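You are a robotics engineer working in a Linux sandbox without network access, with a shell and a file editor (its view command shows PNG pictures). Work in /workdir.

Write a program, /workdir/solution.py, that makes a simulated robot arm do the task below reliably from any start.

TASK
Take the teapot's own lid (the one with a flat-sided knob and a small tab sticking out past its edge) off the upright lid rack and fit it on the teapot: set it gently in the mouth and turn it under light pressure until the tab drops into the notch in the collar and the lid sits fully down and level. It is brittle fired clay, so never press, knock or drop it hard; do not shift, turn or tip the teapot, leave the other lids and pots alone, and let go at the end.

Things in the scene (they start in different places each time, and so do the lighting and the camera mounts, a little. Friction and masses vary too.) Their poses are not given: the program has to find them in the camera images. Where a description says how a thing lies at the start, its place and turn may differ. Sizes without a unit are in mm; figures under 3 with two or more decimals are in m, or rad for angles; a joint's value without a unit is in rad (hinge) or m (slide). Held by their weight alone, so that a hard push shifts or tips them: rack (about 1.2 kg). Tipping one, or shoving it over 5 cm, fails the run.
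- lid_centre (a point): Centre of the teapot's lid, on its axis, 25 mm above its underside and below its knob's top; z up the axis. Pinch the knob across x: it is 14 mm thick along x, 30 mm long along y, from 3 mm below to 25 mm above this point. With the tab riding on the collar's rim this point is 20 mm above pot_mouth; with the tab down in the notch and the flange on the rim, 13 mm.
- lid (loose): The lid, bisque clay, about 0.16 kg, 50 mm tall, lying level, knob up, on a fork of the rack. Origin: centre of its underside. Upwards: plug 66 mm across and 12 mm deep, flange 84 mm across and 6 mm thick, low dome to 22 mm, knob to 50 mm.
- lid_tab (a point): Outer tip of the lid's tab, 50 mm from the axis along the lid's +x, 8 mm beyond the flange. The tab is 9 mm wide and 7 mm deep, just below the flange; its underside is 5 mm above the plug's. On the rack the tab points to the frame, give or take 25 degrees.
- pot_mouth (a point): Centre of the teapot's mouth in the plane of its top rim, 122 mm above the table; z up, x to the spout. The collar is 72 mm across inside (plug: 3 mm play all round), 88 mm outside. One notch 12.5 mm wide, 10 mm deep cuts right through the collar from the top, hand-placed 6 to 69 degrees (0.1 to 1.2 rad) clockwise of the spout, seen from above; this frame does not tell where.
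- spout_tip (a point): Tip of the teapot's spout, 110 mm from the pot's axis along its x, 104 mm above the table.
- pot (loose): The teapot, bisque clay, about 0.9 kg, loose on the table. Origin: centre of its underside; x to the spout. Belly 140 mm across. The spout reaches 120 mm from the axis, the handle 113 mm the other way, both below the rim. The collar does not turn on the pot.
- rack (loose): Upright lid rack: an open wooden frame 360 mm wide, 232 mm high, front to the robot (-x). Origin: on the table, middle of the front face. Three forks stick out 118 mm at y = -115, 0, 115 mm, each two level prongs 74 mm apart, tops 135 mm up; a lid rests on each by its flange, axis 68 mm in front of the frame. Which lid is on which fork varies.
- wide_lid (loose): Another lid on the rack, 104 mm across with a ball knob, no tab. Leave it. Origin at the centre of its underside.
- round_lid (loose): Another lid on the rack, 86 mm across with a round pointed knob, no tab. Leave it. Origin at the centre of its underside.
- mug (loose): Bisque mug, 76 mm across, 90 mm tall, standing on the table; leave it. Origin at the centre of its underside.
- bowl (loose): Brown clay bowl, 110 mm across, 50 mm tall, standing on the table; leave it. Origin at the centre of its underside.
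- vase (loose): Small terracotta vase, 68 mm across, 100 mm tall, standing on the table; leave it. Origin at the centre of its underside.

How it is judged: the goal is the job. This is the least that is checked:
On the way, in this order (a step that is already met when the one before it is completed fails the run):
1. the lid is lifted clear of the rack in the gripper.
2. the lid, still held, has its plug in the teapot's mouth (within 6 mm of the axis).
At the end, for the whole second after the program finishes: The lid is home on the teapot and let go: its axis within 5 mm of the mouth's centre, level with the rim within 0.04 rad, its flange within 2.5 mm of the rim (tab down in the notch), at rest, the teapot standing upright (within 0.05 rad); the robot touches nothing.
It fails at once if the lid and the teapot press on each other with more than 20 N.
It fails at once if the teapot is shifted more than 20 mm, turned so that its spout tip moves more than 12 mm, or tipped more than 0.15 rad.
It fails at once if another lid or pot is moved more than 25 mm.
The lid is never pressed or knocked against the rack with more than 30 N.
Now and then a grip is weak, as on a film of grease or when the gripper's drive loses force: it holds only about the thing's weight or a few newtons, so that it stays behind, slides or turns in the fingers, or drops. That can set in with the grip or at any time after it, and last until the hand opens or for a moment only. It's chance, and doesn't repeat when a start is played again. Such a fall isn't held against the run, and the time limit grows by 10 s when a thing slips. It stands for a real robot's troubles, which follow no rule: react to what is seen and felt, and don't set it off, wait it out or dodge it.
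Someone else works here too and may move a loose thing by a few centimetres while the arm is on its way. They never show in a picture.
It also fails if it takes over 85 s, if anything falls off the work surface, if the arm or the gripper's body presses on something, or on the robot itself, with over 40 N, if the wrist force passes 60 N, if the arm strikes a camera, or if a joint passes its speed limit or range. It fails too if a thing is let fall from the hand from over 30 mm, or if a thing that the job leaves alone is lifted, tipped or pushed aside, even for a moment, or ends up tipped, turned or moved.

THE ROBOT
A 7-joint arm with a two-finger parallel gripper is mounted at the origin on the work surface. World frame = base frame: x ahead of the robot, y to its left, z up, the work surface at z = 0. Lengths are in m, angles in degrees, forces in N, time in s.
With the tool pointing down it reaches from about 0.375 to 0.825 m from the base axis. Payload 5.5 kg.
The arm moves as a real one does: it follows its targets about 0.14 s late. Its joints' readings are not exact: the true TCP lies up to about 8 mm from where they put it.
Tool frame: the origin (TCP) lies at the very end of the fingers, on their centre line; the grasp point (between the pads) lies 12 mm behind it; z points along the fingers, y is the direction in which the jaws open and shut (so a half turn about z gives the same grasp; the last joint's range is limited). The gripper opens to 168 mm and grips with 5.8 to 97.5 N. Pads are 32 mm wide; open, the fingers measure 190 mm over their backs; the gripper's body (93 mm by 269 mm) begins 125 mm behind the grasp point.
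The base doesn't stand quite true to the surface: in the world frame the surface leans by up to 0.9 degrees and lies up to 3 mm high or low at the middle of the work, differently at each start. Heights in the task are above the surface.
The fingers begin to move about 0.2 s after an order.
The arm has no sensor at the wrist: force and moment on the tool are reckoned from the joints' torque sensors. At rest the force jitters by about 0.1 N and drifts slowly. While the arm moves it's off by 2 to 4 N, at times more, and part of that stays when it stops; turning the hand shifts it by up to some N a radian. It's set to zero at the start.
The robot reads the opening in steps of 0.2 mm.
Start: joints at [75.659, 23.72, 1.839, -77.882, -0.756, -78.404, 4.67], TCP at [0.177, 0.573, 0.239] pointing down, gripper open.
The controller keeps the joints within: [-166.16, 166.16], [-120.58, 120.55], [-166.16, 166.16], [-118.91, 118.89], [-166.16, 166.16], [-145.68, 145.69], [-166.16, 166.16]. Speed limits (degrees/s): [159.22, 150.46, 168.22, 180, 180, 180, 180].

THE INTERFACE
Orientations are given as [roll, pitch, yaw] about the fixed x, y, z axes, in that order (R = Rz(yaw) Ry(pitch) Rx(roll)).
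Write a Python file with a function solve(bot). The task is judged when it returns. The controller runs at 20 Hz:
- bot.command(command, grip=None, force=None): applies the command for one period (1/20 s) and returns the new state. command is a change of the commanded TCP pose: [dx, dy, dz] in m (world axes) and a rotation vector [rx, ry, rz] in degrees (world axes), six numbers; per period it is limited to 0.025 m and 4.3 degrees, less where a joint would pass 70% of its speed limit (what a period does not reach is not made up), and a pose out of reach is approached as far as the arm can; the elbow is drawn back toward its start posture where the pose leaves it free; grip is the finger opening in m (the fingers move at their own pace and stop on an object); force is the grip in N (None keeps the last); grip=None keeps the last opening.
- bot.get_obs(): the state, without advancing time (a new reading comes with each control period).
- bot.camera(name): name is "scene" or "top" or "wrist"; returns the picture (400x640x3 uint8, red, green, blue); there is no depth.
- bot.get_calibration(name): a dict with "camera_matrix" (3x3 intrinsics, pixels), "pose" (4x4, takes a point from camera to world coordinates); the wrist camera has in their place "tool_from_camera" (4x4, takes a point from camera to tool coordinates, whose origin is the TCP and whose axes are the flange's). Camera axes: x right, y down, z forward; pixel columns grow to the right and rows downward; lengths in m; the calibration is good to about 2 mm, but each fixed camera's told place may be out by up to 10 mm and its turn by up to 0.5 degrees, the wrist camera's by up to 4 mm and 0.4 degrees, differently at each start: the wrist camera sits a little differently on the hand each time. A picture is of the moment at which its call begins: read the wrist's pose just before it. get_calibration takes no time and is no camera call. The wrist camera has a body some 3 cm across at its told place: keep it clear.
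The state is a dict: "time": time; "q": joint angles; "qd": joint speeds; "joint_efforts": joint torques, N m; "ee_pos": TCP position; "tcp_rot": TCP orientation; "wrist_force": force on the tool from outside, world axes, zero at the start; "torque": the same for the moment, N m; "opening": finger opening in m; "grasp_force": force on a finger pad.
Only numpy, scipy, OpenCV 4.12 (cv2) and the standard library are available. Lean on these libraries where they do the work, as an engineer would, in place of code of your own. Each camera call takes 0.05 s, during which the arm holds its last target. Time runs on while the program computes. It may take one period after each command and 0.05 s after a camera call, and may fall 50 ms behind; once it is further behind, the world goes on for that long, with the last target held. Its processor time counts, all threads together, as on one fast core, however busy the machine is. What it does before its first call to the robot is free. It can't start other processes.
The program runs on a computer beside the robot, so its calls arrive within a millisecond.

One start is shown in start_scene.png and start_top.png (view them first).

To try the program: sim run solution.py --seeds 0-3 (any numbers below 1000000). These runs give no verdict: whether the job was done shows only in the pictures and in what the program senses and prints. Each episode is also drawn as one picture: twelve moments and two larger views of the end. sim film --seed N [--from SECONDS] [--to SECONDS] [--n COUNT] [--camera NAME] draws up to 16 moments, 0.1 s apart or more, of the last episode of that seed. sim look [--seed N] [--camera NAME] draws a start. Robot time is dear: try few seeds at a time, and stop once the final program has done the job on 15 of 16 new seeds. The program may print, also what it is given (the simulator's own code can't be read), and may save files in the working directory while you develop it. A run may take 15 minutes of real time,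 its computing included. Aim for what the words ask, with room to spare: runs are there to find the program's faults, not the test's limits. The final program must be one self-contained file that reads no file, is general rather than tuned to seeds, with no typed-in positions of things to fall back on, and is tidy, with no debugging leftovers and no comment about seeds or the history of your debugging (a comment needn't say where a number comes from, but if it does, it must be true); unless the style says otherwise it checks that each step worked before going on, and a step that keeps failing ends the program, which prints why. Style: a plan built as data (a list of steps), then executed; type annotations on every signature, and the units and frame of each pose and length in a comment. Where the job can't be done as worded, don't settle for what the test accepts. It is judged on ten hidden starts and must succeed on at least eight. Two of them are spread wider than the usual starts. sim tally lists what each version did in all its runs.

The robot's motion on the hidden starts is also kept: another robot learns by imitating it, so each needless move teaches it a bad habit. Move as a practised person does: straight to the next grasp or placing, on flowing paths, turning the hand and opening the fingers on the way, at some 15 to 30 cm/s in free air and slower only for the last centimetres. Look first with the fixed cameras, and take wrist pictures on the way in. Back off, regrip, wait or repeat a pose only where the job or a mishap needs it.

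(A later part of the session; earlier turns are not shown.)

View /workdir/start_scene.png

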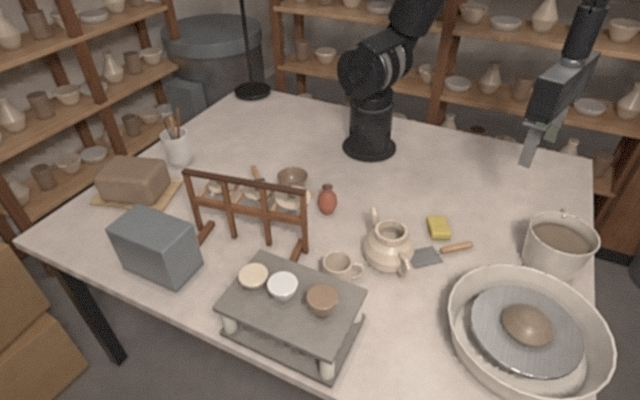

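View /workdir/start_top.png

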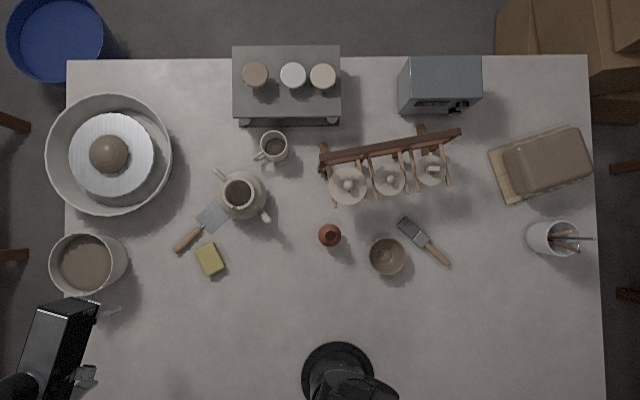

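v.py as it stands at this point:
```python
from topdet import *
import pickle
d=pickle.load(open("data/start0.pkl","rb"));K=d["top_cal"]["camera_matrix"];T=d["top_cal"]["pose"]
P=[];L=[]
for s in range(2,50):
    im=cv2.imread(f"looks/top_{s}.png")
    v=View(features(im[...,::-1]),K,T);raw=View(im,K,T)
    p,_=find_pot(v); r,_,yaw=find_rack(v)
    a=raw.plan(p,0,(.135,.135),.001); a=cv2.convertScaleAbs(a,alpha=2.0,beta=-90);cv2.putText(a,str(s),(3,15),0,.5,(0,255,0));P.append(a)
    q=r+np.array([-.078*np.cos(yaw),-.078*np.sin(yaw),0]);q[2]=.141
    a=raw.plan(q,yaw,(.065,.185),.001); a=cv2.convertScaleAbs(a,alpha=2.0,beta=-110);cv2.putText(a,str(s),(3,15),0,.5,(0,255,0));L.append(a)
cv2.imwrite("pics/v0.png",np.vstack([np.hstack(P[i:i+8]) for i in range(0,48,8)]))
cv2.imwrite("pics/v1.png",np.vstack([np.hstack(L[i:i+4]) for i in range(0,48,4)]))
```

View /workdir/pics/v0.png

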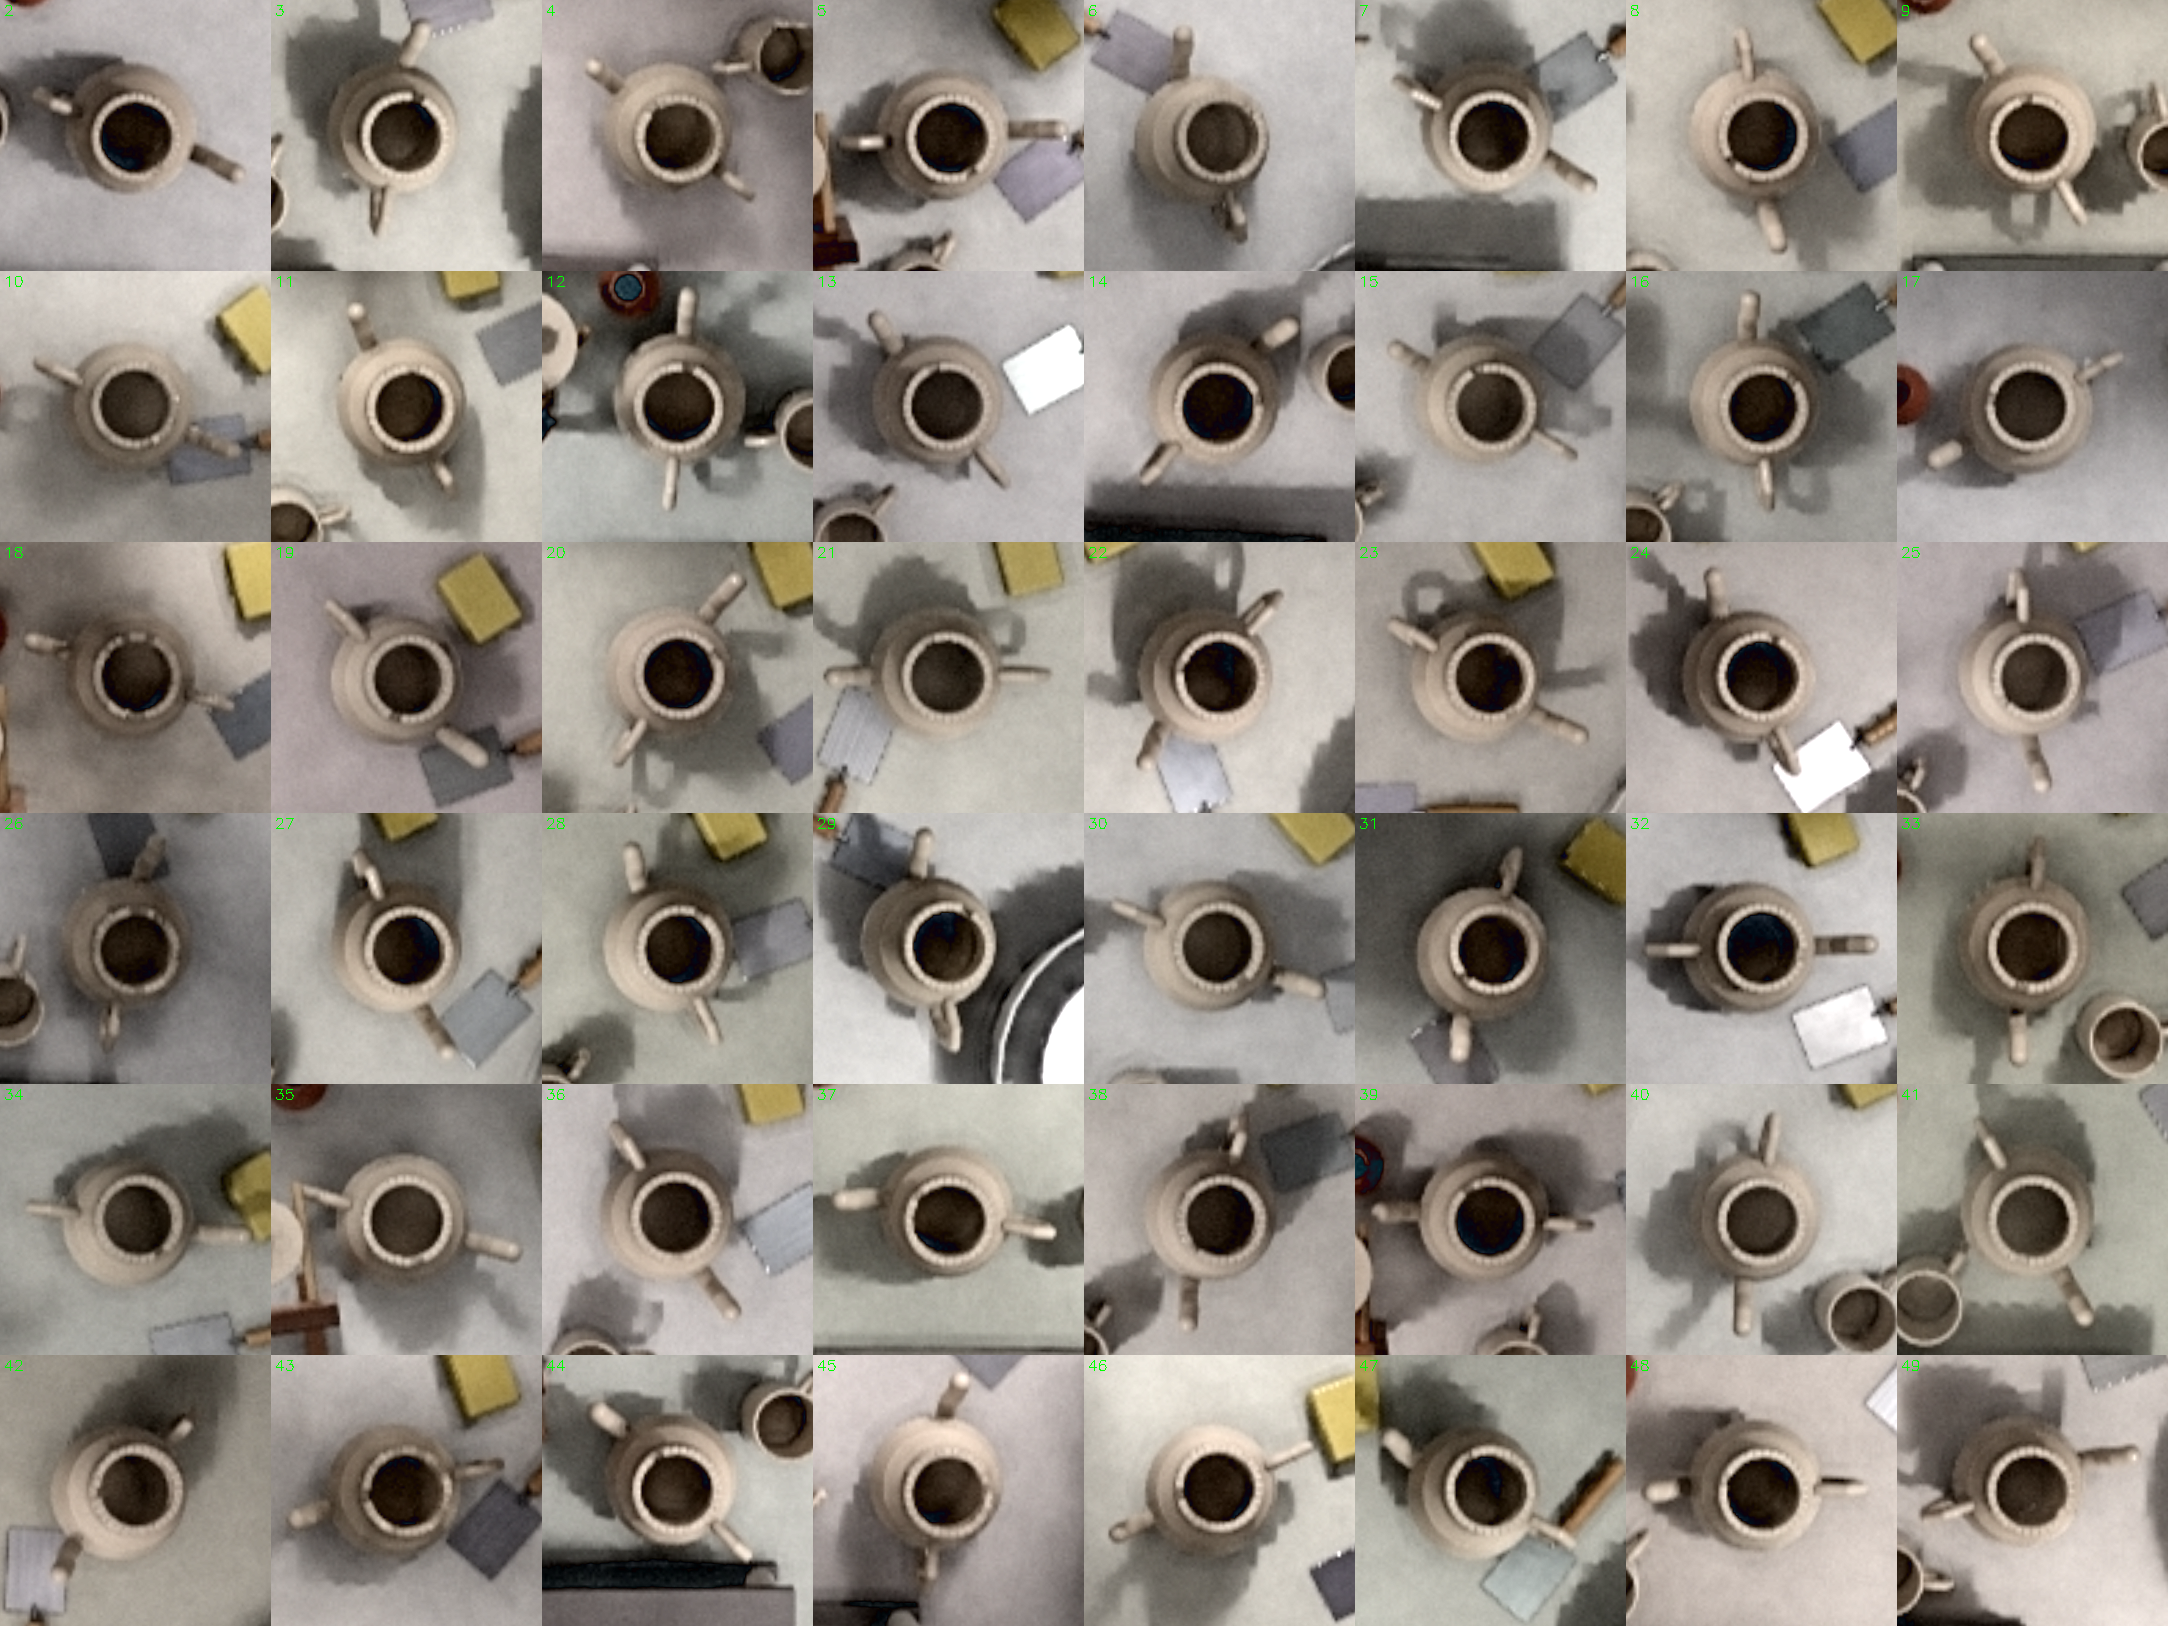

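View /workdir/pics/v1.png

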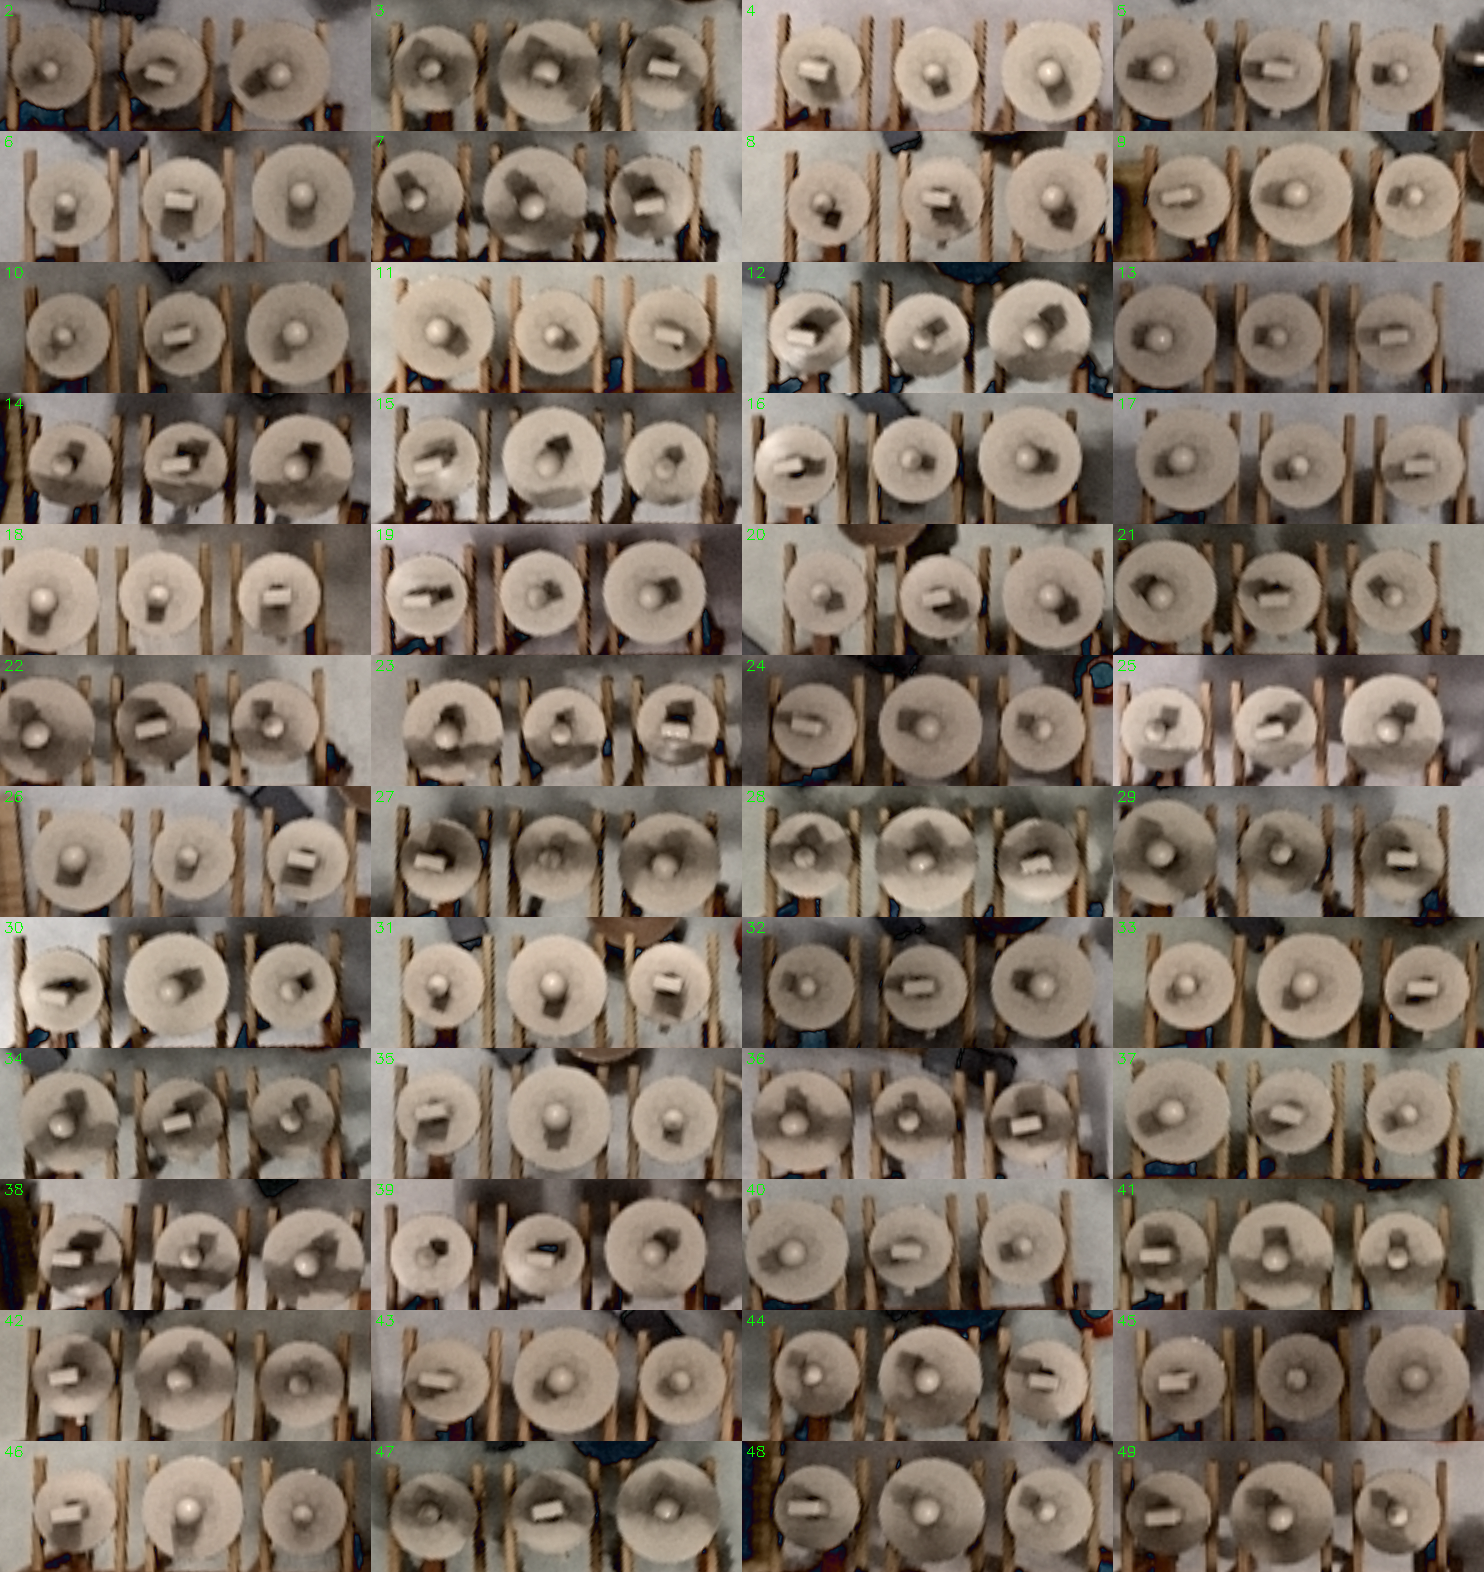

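```bash
cd /workdir; cat > part1.py <<'E'
"""Take the teapot's lid off the rack, set it in the mouth and turn it home.

Units: metres, radians, seconds and newtons, unless a comment says otherwise.
Frames: "world" is the robot's base frame (z up); "tool" has its origin at the TCP, z along
the fingers and y along the jaws' travel. A yaw or bearing is an angle about world z,
anticlockwise from world x. A hand pose is [x, y, z, yaw] (world), the tool pointing down.
"""
from __future__ import annotations

from dataclasses import dataclass
from typing import Any, Callable

import cv2
import numpy as np
from scipy.interpolate import BSpline
from scipy.ndimage import gaussian_filter1d, uniform_filter1d
from scipy.spatial.transform import Rotation

Array = np.ndarray
cv2.setNumThreads(1)

# Lid: lengths in m, heights above its underside.
FLANGE_RADIUS = 0.042
FLANGE_BOTTOM = 0.012
FLANGE_TOP = 0.018
KNOB_TOP = 0.050
KNOB_THICKNESS = 0.014
TAB_BOTTOM = 0.005
TAB_DEPTH = 0.007
# Teapot: lengths in m, heights above the table.
RIM_HEIGHT = 0.122
MOUTH_RADIUS = 0.036
COLLAR_RADIUS = 0.044
BELLY_RADIUS = 0.070
NOTCH_RANGE = (0.1, 1.2)  # rad, clockwise of the spout
# Rack: lengths in m, heights above the table.
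RACK_HEIGHT = 0.232
FORK_PITCH = 0.115
LID_ON_RACK = 0.135 - FLANGE_BOTTOM  # height of the lid's underside
BAR_TO_LID = 0.078  # from the top bar's centre line to the lids' axes
# The area searched in the top picture (m, world): the arm's reach ahead of the base.
SEARCH_CENTRE = np.array([0.55, 0.0, 0.0])
SEARCH_HALF = (0.42, 0.58)

UP = np.array([0.0, 0.0, 1.0])
BEARINGS = np.radians(np.arange(360.0))  # rad, the samples of a profile round the teapot


# ---------------------------------------------------------------------------- geometry

def heading(angle: float | Array) -> Array:
    """Level unit vector(s) at a bearing (rad)."""
    return np.stack([np.cos(angle), np.sin(angle), np.zeros_like(angle)], axis=-1)


def wrap(angle: float | Array) -> float | Array:
    """The same angle (rad) within half a turn of zero."""
    return (angle + np.pi) % (2 * np.pi) - np.pi


def at_height(point: Array, z: float) -> Array:
    """The point (m, world) moved to height z (m)."""
    return np.array([point[0], point[1], z])


# ---------------------------------------------------------------------------- pictures

def tones(rgb: Array) -> Array:
    """Two channels per pixel: log brightness and log redness, which shadows barely change."""
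    log = cv2.log(cv2.GaussianBlur(rgb.astype(np.float32), (0, 0), 0.7) + 4)
    both = cv2.transform(log, np.array([[1 / 3, 1 / 3, 1 / 3], [1, -0.5, -0.5]], np.float32))
    return both - np.median(both[40:280:6, 100:540:6], axis=(0, 1)).astype(np.float32)


@dataclass
class View:
    """A picture with the camera that took it."""

    image: Array  # see tones()
    matrix: Array  # 3x3 intrinsics, pixels
    pose: Array  # 4x4, camera to world, m
    clear: Array  # 1 where the gripper does not hide the scene, else 0

    def project(self, points: Array) -> Array:
        """Pixel positions of points (m, world)."""
        local = (points - self.pose[:3, 3]) @ self.pose[:3, :3]
        return local[..., :2] / np.maximum(local[..., 2:], 1e-3) * np.diag(self.matrix)[:2] + self.matrix[:2, 2]

    def sample(self, pixels: Array) -> Array:
        """Image values at a 2-D array of pixel positions."""
        return cv2.remap(self.image, pixels.astype(np.float32), None, cv2.INTER_LINEAR,
                         borderMode=cv2.BORDER_REPLICATE)

    def sees(self, points: Array) -> Array:
        """Which points (m, world) are in the picture and not behind the gripper."""
        pixels = self.project(points).reshape(1, -1, 2).astype(np.float32)
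        return cv2.remap(self.clear, pixels, None, cv2.INTER_NEAREST).reshape(points.shape[:-1]) > 0

    def plan(self, image: Array, centre: Array, yaw: float, half: tuple[float, float], step: float) -> Array:
        """A map of `image` on the level plane through `centre` (m, world), `step` m to a cell.

        Rows advance along the bearing `yaw`, columns to its left; `half` is its half size (m).
        """
        rows, cols = (int(round(h / step)) for h in half)
        ahead, left = heading(yaw) * step, heading(yaw + np.pi / 2) * step
        corner = centre - rows * ahead - cols * left - self.pose[:3, 3]
        warp = self.matrix @ self.pose[:3, :3].T @ np.column_stack([left, ahead, corner])
        return cv2.warpPerspective(image, warp, (2 * cols + 1, 2 * rows + 1),
                                   flags=cv2.INTER_LINEAR | cv2.WARP_INVERSE_MAP)


def peak(score: Array, centre: Array, yaw: float, step: float) -> tuple[Array, float]:
    """Place (m, world) and value of the highest cell of a map laid out as by View.plan."""
    row, col = np.unravel_index(np.argmax(score), score.shape)
    offset = (row - score.shape[0] // 2) * heading(yaw) + (col - score.shape[1] // 2) * heading(yaw + np.pi / 2)
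    return centre + step * offset, float(score[row, col])


def ring_mean(grid: Array, inner: float, outer: float, step: float) -> Array:
    """Mean of a map over the ring between two radii (m) round each cell."""
    n = int(outer / step) + 1
    radius = np.hypot(*np.mgrid[-n:n + 1, -n:n + 1]) * step
    kernel = np.clip((radius - inner) / step + 0.5, 0, 1) * np.clip((outer - radius) / step + 0.5, 0, 1)
    return cv2.filter2D(np.ascontiguousarray(grid), -1, (kernel / kernel.sum()).astype(np.float32))


# ---------------------------------------------------------------------------- outlines

@dataclass
class Outline:
    """Edge points of a thing, from its origin, with their outward normals (m, world axes)."""

    points: Array
    normals: Array
    strength: Callable[[Array], Array]  # how much a tone gradient (per pixel, outward) is this edge


@dataclass
class Fit:
    """Where an outline was found."""

    origin: Array  # m, world
    support: float  # share of the visible outline that lies on an edge
    seen: float  # share of the outline that is visible


def any_edge(gradient: Array) -> Array:
    """A change of brightness or of colour, either way."""
    return np.hypot(gradient[..., 0] / 0.04, gradient[..., 1] / 0.012)


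def brighter_outside(gradient: Array) -> Array:
    """The step from the teapot's dark inside to its rim."""
    return np.maximum(gradient[..., 0], 0) / 0.05


def greyer_outside(gradient: Array) -> Array:
    """The step from clay to table."""
    return np.maximum(-gradient[..., 1], 0) / 0.012


def turned_outline(view: View, origin: Array, profile: tuple[tuple[float, float], ...],
                   strength: Callable[[Array], Array]) -> Outline:
    """Silhouette of an upright round body at `origin` (m, world) with (radius, height) rings (m)."""
    normals = heading(np.linspace(0, 2 * np.pi, 90, endpoint=False))
    rings = np.array([radius * normals + height * UP for radius, height in profile])
    rays = origin + rings - view.pose[:3, 3]
    outermost = np.argmax(np.sum(rays * normals, axis=-1) / -rays[..., 2], axis=0)
    return Outline(rings[outermost, np.arange(len(normals))], normals, strength)


def fit_outline(view: View, outline: Outline, guess: Array, reach: float, depth_spread: float) -> Fit:
    """Shift an outline from `guess` (m, world) onto the picture's edges.

    It is sought within `reach` (m) across the line of sight; along that line it is believed
    to be within about `depth_spread` (m) of the guess.
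    """
    visible = view.sees(guess + outline.points) & view.sees(guess + outline.points + 0.002 * outline.normals)
    if visible.mean() < 0.2:
        return Fit(guess, 0.0, float(visible.mean()))
    points, normals = guess + outline.points[visible], outline.normals[visible]
    pixels = view.project(points)
    across = view.project(points + 1e-3 * normals) - pixels
    across /= np.linalg.norm(across, axis=1, keepdims=True)
    sight = (guess + outline.points.mean(axis=0) - view.pose[:3, 3])
    axes = np.array([view.pose[:3, 0], view.pose[:3, 1], sight / np.linalg.norm(sight)])
    # Pixels each point moves outward per metre of shift along each axis.
    slope = np.stack([np.sum((view.project(points + 1e-4 * a) - pixels) * across, axis=1) for a in axes], 1) / 1e-4
    scale = view.matrix[0, 0] / np.linalg.norm(sight)  # pixels per metre
    span = int(2 * (1.5 * reach * scale + 8))
    offsets = np.arange(-span, span + 1) / 2  # pixels
    strips = view.sample(pixels[:, None] + offsets[:, None] * across[:, None])
    edges = outline.strength(2 * np.gradient(strips, axis=1))
    votes = edges / (1 + edges)

    lateral = np.arange(-int(reach * scale), int(reach * scale) + 1) / scale
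    grid = np.stack(np.meshgrid(lateral, lateral, depth_spread * np.linspace(-1.5, 1.5, 5)), -1).reshape(-1, 3)
    rows = np.arange(len(points))
    cells = np.clip(np.rint(2 * grid @ slope.T).astype(int) + span, 0, 2 * span)
    shift = grid[np.argmax(votes[rows, cells].mean(axis=1) - 0.01 * (grid[:, 2] / depth_spread) ** 2)]

    prior = np.diag([1 / reach ** 2, 1 / reach ** 2, 1 / depth_spread ** 2])
    for window in (1.5, 1.0, 1.0):  # pixels
        near = edges * np.exp(-0.5 * ((offsets - (slope @ shift)[:, None]) / (1.5 * window)) ** 2)
        cell = np.clip(np.argmax(near, axis=1), 2, 2 * span - 2)
        for _ in range(2):
            cell = np.clip(cell + np.argmax([edges[rows, cell + k] for k in (-1, 0, 1)], axis=0) - 1, 2, 2 * span - 2)
        before, top, after = (edges[rows, cell + k] for k in (-1, 0, 1))
        found = offsets[cell] + np.clip(0.25 * (after - before) / np.maximum(2 * top - before - after, 1e-6), -0.25, 0.25)
        for _ in range(3):
            misses = found - slope @ shift
            weights = votes[rows, cell] / (1 + (misses / (0.6 * window)) ** 2) ** 2
            shift = np.linalg.solve(slope.T * weights @ slope + prior, slope.T @ (weights * found))
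    support = np.mean((np.abs(found - slope @ shift) < 1.0) & (top > 0.4))
    return Fit(guess + shift @ axes, float(support), float(visible.mean()))


def seek_outline(view: View, outline: Outline, guess: Array, reach: float) -> Array:
    """Rough place (m, world) of an outline that lies level within `reach` (m) of `guess`."""
    step = 0.0015  # m
    centre = guess + outline.points[:, 2].mean() * UP
    rays = guess + outline.points - view.pose[:3, 3]
    flat = (view.pose[:3, 3] + rays * ((centre[2] - view.pose[2, 3]) / rays[:, 2:]) - centre)[:, :2]
    n, margin = int(reach / step), int(np.abs(flat).max() / step) + 2
    half = ((n + margin) * step,) * 2
    tone = cv2.GaussianBlur(view.plan(view.image, centre, 0.0, half, step), (0, 0), 0.7)
    clear = cv2.erode(view.plan(view.clear, centre, 0.0, half, step), np.ones((5, 5), np.uint8))
    along_x, along_y = np.gradient(tone, axis=(0, 1))
    total, count = np.zeros((2, 2 * n + 1, 2 * n + 1), np.float32)
    for (row, col), normal in zip(np.rint(flat[::2] / step).astype(int) + margin, outline.normals[::2]):
        cells = np.s_[row:row + 2 * n + 1, col:col + 2 * n + 1]
        edge = outline.strength(along_x[cells] * float(normal[0]) + along_y[cells] * float(normal[1]))
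        total += clear[cells] * edge / (1 + edge)
        count += clear[cells]
    return peak(total / (count + 8), guess, 0.0, step)[0]


# ---------------------------------------------------------------------------- the things

def flange_outline(view: View, lid: Array) -> Outline:
    """The flange of a lid whose underside is centred at `lid` (m, world)."""
    return turned_outline(view, lid, ((FLANGE_RADIUS, FLANGE_BOTTOM), (FLANGE_RADIUS, FLANGE_TOP)), any_edge)


def mouth_outline(view: View, mouth: Array) -> Outline:
    """The rim's inner edge round `mouth` (m, world)."""
    return turned_outline(view, mouth, ((MOUTH_RADIUS, 0.0),), brighter_outside)


def find_teapot(view: View) -> tuple[Array, float]:
    """Centre of the mouth (m, world) in the top picture, and a score: a dark hole in a clay belly."""
    step = 0.004  # m
    centre = at_height(SEARCH_CENTRE, RIM_HEIGHT)
    light = view.plan(view.image, centre, 0.0, SEARCH_HALF, step)[..., 0]
    red = view.plan(view.image, at_height(centre, 0.07), 0.0, SEARCH_HALF, step)[..., 1]
    clay = np.clip(red / 0.04, 0, 1) * (red < 0.3)
    hole = np.clip(ring_mean(light, 0.037, 0.044, step) - ring_mean(light, 0.022, 0.034, step), 0, 0.7)
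    belly = np.clip(ring_mean(clay, 0.048, 0.066, step) - 0.5 * ring_mean(clay, 0.078, 0.090, step), 0, 1)
    return peak(hole * belly ** 2, centre, 0.0, step)


def find_rack(view: View) -> tuple[Array, float, float]:
    """The middle fork's lid (m, world), the rack's yaw and a score: a dark bar behind three lids."""
    step = 0.005  # m
    light, red = view.image[..., 0], view.image[..., 1]
    wood = np.clip(red / 0.3, 0, 1) * np.clip(-light / 0.5, 0, 1)
    clay = np.clip(red / 0.05, 0, 1) * np.clip((0.25 - red) / 0.08, 0, 1) * np.clip(2 + light / 0.25, 0, 1)
    pitch, gap = round(FORK_PITCH / step), round(BAR_TO_LID / step)
    found = []
    for yaw in np.radians(np.arange(-75.0, 76.0, 3.0)):
        bar = cv2.blur(view.plan(wood, at_height(SEARCH_CENTRE, RACK_HEIGHT), yaw, SEARCH_HALF, step), (71, 3))
        bar = np.roll(np.clip(bar - np.roll(bar, -5, 0), 0, 1), -gap, 0)
        centre = at_height(SEARCH_CENTRE, LID_ON_RACK + FLANGE_TOP)
        lid = cv2.blur(view.plan(clay, centre, yaw, SEARCH_HALF, step), (12, 12))
        place, score = peak(bar * lid * np.roll(lid, pitch, 1) * np.roll(lid, -pitch, 1), centre, yaw, step)
        found.append((at_height(place, LID_ON_RACK), float(yaw), score))
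    return max(found, key=lambda item: item[2])


def find_knob(view: View, lid: Array, yaws: Array, reach: float) -> tuple[Array, float, float]:
    """Seek the flat knob's bright oblong top within `reach` (m) of the axis of `lid` (m, world).

    Returns the lid's place (m, world), the best of `yaws` for its tab, and a score that stays
    low on a round knob.
    """
    step = 0.001  # m; the cell counts below are therefore mm
    centre, n = lid + KNOB_TOP * UP, int(reach / step)
    light = np.ascontiguousarray(view.image[..., 0])
    found = []
    for yaw in yaws:
        tone = cv2.blur(view.plan(light, centre, yaw, (reach + 0.024,) * 2, step), (5, 3))
        mid = tone.shape[0] // 2

        def cells(row: int, col: int) -> Array:
            return tone[mid + row - n:mid + row + n + 1, mid + col - n:mid + col + n + 1]

        steps = [cells(4 * side, col) - cells(9 * side, col) for side in (-1, 1) for col in (-11, -6, 0, 6, 11)]
        steps += [cells(0, 11 * side) - cells(0, 18 * side) for side in (-1, 1)]
        top = np.std([cells(row, col) for row in (-3, 3) for col in (-11, 0, 11)], axis=0)
        place, score = peak(np.mean(np.tanh(np.array(steps) / 0.1), axis=0) - 4 * top, lid, yaw, step)
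        found.append((place, float(yaw), score))
    return max(found, key=lambda item: item[2])


def find_spout(view: View, mouth: Array) -> tuple[float, float]:
    """Bearing of the spout, and by how much (m) it looks wider than the handle opposite."""
    ahead, left = heading(BEARINGS)[:, None, None], heading(BEARINGS + np.pi / 2)[:, None, None]
    out = np.linspace(0.088, 0.106, 5)[:, None, None]  # m, from the pot's axis
    side = np.linspace(-0.018, 0.018, 13)[:, None]  # m, to the side
    points = at_height(mouth, mouth[2] - 0.032) + out * ahead + side * left
    red = view.sample(view.project(points).reshape(360, -1, 2))[..., 1].reshape(360, 5, 13)
    section = np.clip(red, 0, 0.15).mean(axis=1)
    ridge = section[:, 5:8].mean(axis=1) - section[:, [0, -1]].mean(axis=1)
    axis = int(np.argmax(np.sqrt(np.maximum(ridge, 0) * np.maximum(np.roll(ridge, 180), 0))))
    widths = []
    for end in (axis, (axis + 180) % 360):
        bump = section[end] - section[end, [0, -1]].min()
        widths.append(0.003 * np.sum(np.clip(bump / max(bump.max(), 1e-6), 0, 1)))
    return float(BEARINGS[axis] + (np.pi if widths[1] > widths[0] else 0)), abs(widths[0] - widths[1])


def notch_profile(view: View, mouth: Array) -> Array:
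    """For each of BEARINGS, how much darker the rim is there than on both sides; NaN if hidden."""
    points = mouth + np.linspace(0.0375, 0.0425, 6)[:, None] * heading(BEARINGS)[:, None]
    rim = view.sample(view.project(points))[..., 0].mean(axis=1)
    gap, flank = uniform_filter1d(rim, 15, mode="wrap"), uniform_filter1d(rim, 9, mode="wrap")
    profile = np.minimum(np.roll(flank, 15), np.roll(flank, -15)) - gap
    hidden = uniform_filter1d(1.0 - view.sees(points).all(axis=1), 41, mode="wrap") > 0.01
    return np.where(hidden, np.nan, profile)
E
cat > t1.py <<'E'
from part1 import *
import pickle,time
lab=dict(zip(range(2,50),map(int,"1 2 0 1 1 2 1 0 1 2 0 2 1 0 0 2 2 0 1 1 1 2 0 1 2 0 2 2 0 2 1 2 1 0 2 1 0 1 1 0 0 0 2 0 0 1 0 0".split())))
d=pickle.load(open("data/start0.pkl","rb"));K=d["top_cal"]["camera_matrix"];T=d["top_cal"]["pose"]
P=[]
for s in range(2,50):
    im=cv2.imread(f"looks/top_{s}.png"); t=time.process_time()
    v=View(tones(im[...,::-1]),K,T,np.ones((400,640),np.uint8))
    p,ps=find_teapot(v); f=fit_outline(v,mouth_outline(v,p),p,.008,.02); p=f.origin
    sp,w=find_spout(v,p); pr=notch_profile(v,p); n=int(np.nanargmax(pr)); 
    r,yaw,rs=find_rack(v)
    ks=[find_knob(v,r+k*FORK_PITCH*heading(yaw+np.pi/2),yaw+np.radians(np.arange(-30,31,6)),.026) for k in(-1,0,1)]
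    sc=np.array([k[2] for k in ks]); o=pr.copy(); o[np.abs(wrap(BEARINGS-BEARINGS[n]))<.4]=-1
    print(s,"OK " if sc.argmax()==lab[s] else "BAD",sc.round(2),(np.sort(sc)[2]-np.sort(sc)[1]).round(2),"| sup",round(f.support,2),"spout",round(np.degrees(sp)%360),round(w*1e3,1),"notch cw",round(np.degrees(wrap(sp-BEARINGS[n]))),pr[n].round(3),o.max().round(3),round(time.process_time()-t,2))
    a=v.plan(im,p,0,(.135,.135),.001); a=cv2.convertScaleAbs(a,alpha=2.0,beta=-90);cv2.putText(a,str(s),(3,15),0,.5,(0,255,0))
    for an,r0,r1,c in((sp,122,134,(0,0,255)),(BEARINGS[n],50,62,(0,255,0))): cv2.line(a,*[(int(135+r*np.sin(an)),int(135+r*np.cos(an))) for r in(r0,r1)],c,2)
    P.append(a)
cv2.imwrite("pics/v0.png",np.vstack([np.hstack(P[i:i+8]) for i in range(0,48,8)]))
E
python3 t1.py
```

View /workdir/pics/v0.png

```text
2 OK  [0.56 0.88 0.4 ] 0.31 | sup 1.0 spout 249 4.2 notch cw -150 0.047 0.032 0.15
3 OK  [0.55 0.54 0.91] 0.36 | sup 1.0 spout 169 3.5 notch cw 7 0.475 0.036 0.17
4 OK  [0.79 0.44 0.32] 0.35 | sup 0.77 spout 230 4.6 notch cw 11 0.153 0.032 0.17
5 OK  [0.42 0.85 0.39] 0.44 | sup 1.0 spout 275 5.7 notch cw -117 0.284 0.043 0.16
6 OK  [0.4  0.81 0.29] 0.41 | sup 0.92 spout 16 0.9 notch cw -124 0.041 0.036 0.17
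7 OK  [0.47 0.45 0.9 ] 0.43 | sup 1.0 spout 241 0.1 notch cw 99 0.019 0.019 0.15
8 OK  [0.37 0.74 0.38] 0.36 | sup 1.0 spout 10 3.4 notch cw 60 0.387 0.029 0.14
9 OK  [0.79 0.48 0.5 ] 0.3 | sup 0.94 spout 30 3.2 notch cw -158 0.278 0.022 0.15
10 OK  [0.48 0.86 0.35] 0.39 | sup 1.0 spout 245 3.2 notch cw -132 0.087 0.047 0.15
11 OK  [0.32 0.51 0.82] 0.31 | sup 1.0 spout 28 1.5 notch cw -145 0.098 0.023 0.16
12 BAD [0.58 0.64 0.43] 0.06 | sup 1.0 spout 175 9.3 notch cw 9 0.377 0.038 0.14
13 OK  [0.4  0.46 0.82] 0.36 | sup 1.0 spout 218 4.3 notch cw 20 0.217 0.02 0.16
14 OK  [0.58 0.8  0.51] 0.22 | sup 1.0 spout 137 6.3 notch cw 33 0.194 0.034 0.14
15 OK  [0.62 0.39 0.45] 0.16 | sup 0.87 spout 239 3.7 notch cw 37 0.269 0.019 0.14
16 OK  [0.57 0.46 0.37] 0.12 | sup 0.78 spout 185 1.6 notch cw 46 0.209 0.017 0.13
17 OK  [0.42 0.4  0.8 ] 0.38 | sup 1.0 spout 300 5.7 notch cw 41 0.183 0.032 0.12
18 OK  [0.33 0.45 0.79] 0.34 | sup 1.0 spout 253 3.8 notch cw -108 0.192 0.17 0.13
19 OK  [0.58 0.49 0.46] 0.08 | sup 0.98 spout 45 0.4 notch cw 64 0.292 0.016 0.13
20 OK  [0.35 0.71 0.35] 0.36 | sup 1.0 spout 327 2.7 notch cw -155 0.134 0.017 0.13
21 OK  [0.4  0.81 0.52] 0.28 | sup 1.0 spout 271 3.4 notch cw 64 0.141 0.016 0.13
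22 OK  [0.54 0.95 0.44] 0.41 | sup 1.0 spout 141 1.0 notch cw -114 0.234 0.038 0.13
23 OK  [0.52 0.59 0.83] 0.24 | sup 0.83 spout 239 1.5 notch cw -149 0.059 0.014 0.12
24 OK  [0.84 0.45 0.56] 0.28 | sup 1.0 spout 203 7.7 notch cw 42 0.313 0.016 0.13
25 OK  [0.6  0.76 0.52] 0.16 | sup 0.89 spout 186 2.7 notch cw -122 0.126 0.034 0.14
26 OK  [0.32 0.35 0.8 ] 0.45 | sup 1.0 spout 166 1.1 notch cw -9 0.196 0.143 0.17
27 OK  [0.76 0.75 0.7 ] 0.01 | sup 0.87 spout 203 5.8 notch cw 28 0.036 0.035 0.18
28 OK  [0.62 0.35 0.75] 0.13 | sup 0.78 spout 204 1.1 notch cw 51 0.195 0.032 0.14
29 OK  [0.47 0.46 0.91] 0.44 | sup 1.0 spout 9 0.6 notch cw -143 0.363 0.028 0.14
30 BAD [0.49 0.34 0.5 ] 0.02 | sup 1.0 spout 247 0.6 notch cw -149 0.125 0.023 0.13
31 OK  [0.42 0.28 0.79] 0.37 | sup 1.0 spout 344 2.1 notch cw 29 0.358 0.035 0.15
32 OK  [0.57 0.93 0.46] 0.36 | sup 1.0 spout 272 6.3 notch cw -18 0.023 0.02 0.15
33 OK  [0.57 0.38 0.89] 0.32 | sup 1.0 spout 354 4.6 notch cw 12 0.185 0.048 0.16
34 OK  [0.44 0.89 0.67] 0.22 | sup 1.0 spout 83 1.6 notch cw 48 0.242 0.016 0.18
35 OK  [0.77 0.3  0.39] 0.38 | sup 1.0 spout 255 0.1 notch cw -120 0.12 0.025 0.17
36 OK  [0.49 0.54 0.89] 0.35 | sup 1.0 spout 211 3.2 notch cw -154 0.06 0.019 0.18
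37 OK  [0.47 0.9  0.46] 0.43 | sup 0.96 spout 262 0.9 notch cw 33 0.199 0.03 0.15
38 OK  [0.84 0.68 0.52] 0.16 | sup 0.98 spout 164 4.3 notch cw -154 0.167 0.042 0.16
39 OK  [0.51 0.59 0.43] 0.07 | sup 1.0 spout 265 4.5 notch cw 50 0.236 0.029 0.15
40 OK  [0.36 0.85 0.51] 0.34 | sup 1.0 spout 352 3.3 notch cw 44 0.128 0.025 0.15
41 OK  [0.95 0.48 0.62] 0.33 | sup 1.0 spout 28 0.1 notch cw 42 0.025 0.023 0.16
42 OK  [0.87 0.41 0.71] 0.16 | sup 0.72 spout 321 0.8 notch cw 46 0.154 0.051 0.16
43 OK  [0.85 0.34 0.55] 0.3 | sup 1.0 spout 285 5.2 notch cw 10 0.307 0.136 0.15
44 OK  [0.56 0.51 0.79] 0.23 | sup 1.0 spout 225 3.8 notch cw 17 0.315 0.042 0.16
45 OK  [0.9  0.41 0.32] 0.49 | sup 0.9 spout 170 0.3 notch cw 73 0.12 0.03 0.16
46 OK  [0.83 0.34 0.49] 0.34 | sup 1.0 spout 294 6.4 notch cw 14 0.289 0.03 0.14
47 OK  [0.65 0.91 0.42] 0.25 | sup 0.91 spout 71 1.7 notch cw -144 0.21 0.018 0.1
48 OK  [0.95 0.52 0.52] 0.43 | sup 1.0 spout 267 2.9 notch cw 17 0.187 0.02 0.1
49 OK  [0.95 0.47 0.4 ] 0.48 | sup 1.0 spout 287 0.5 notch cw 135 0.028 0.027 0.09
```

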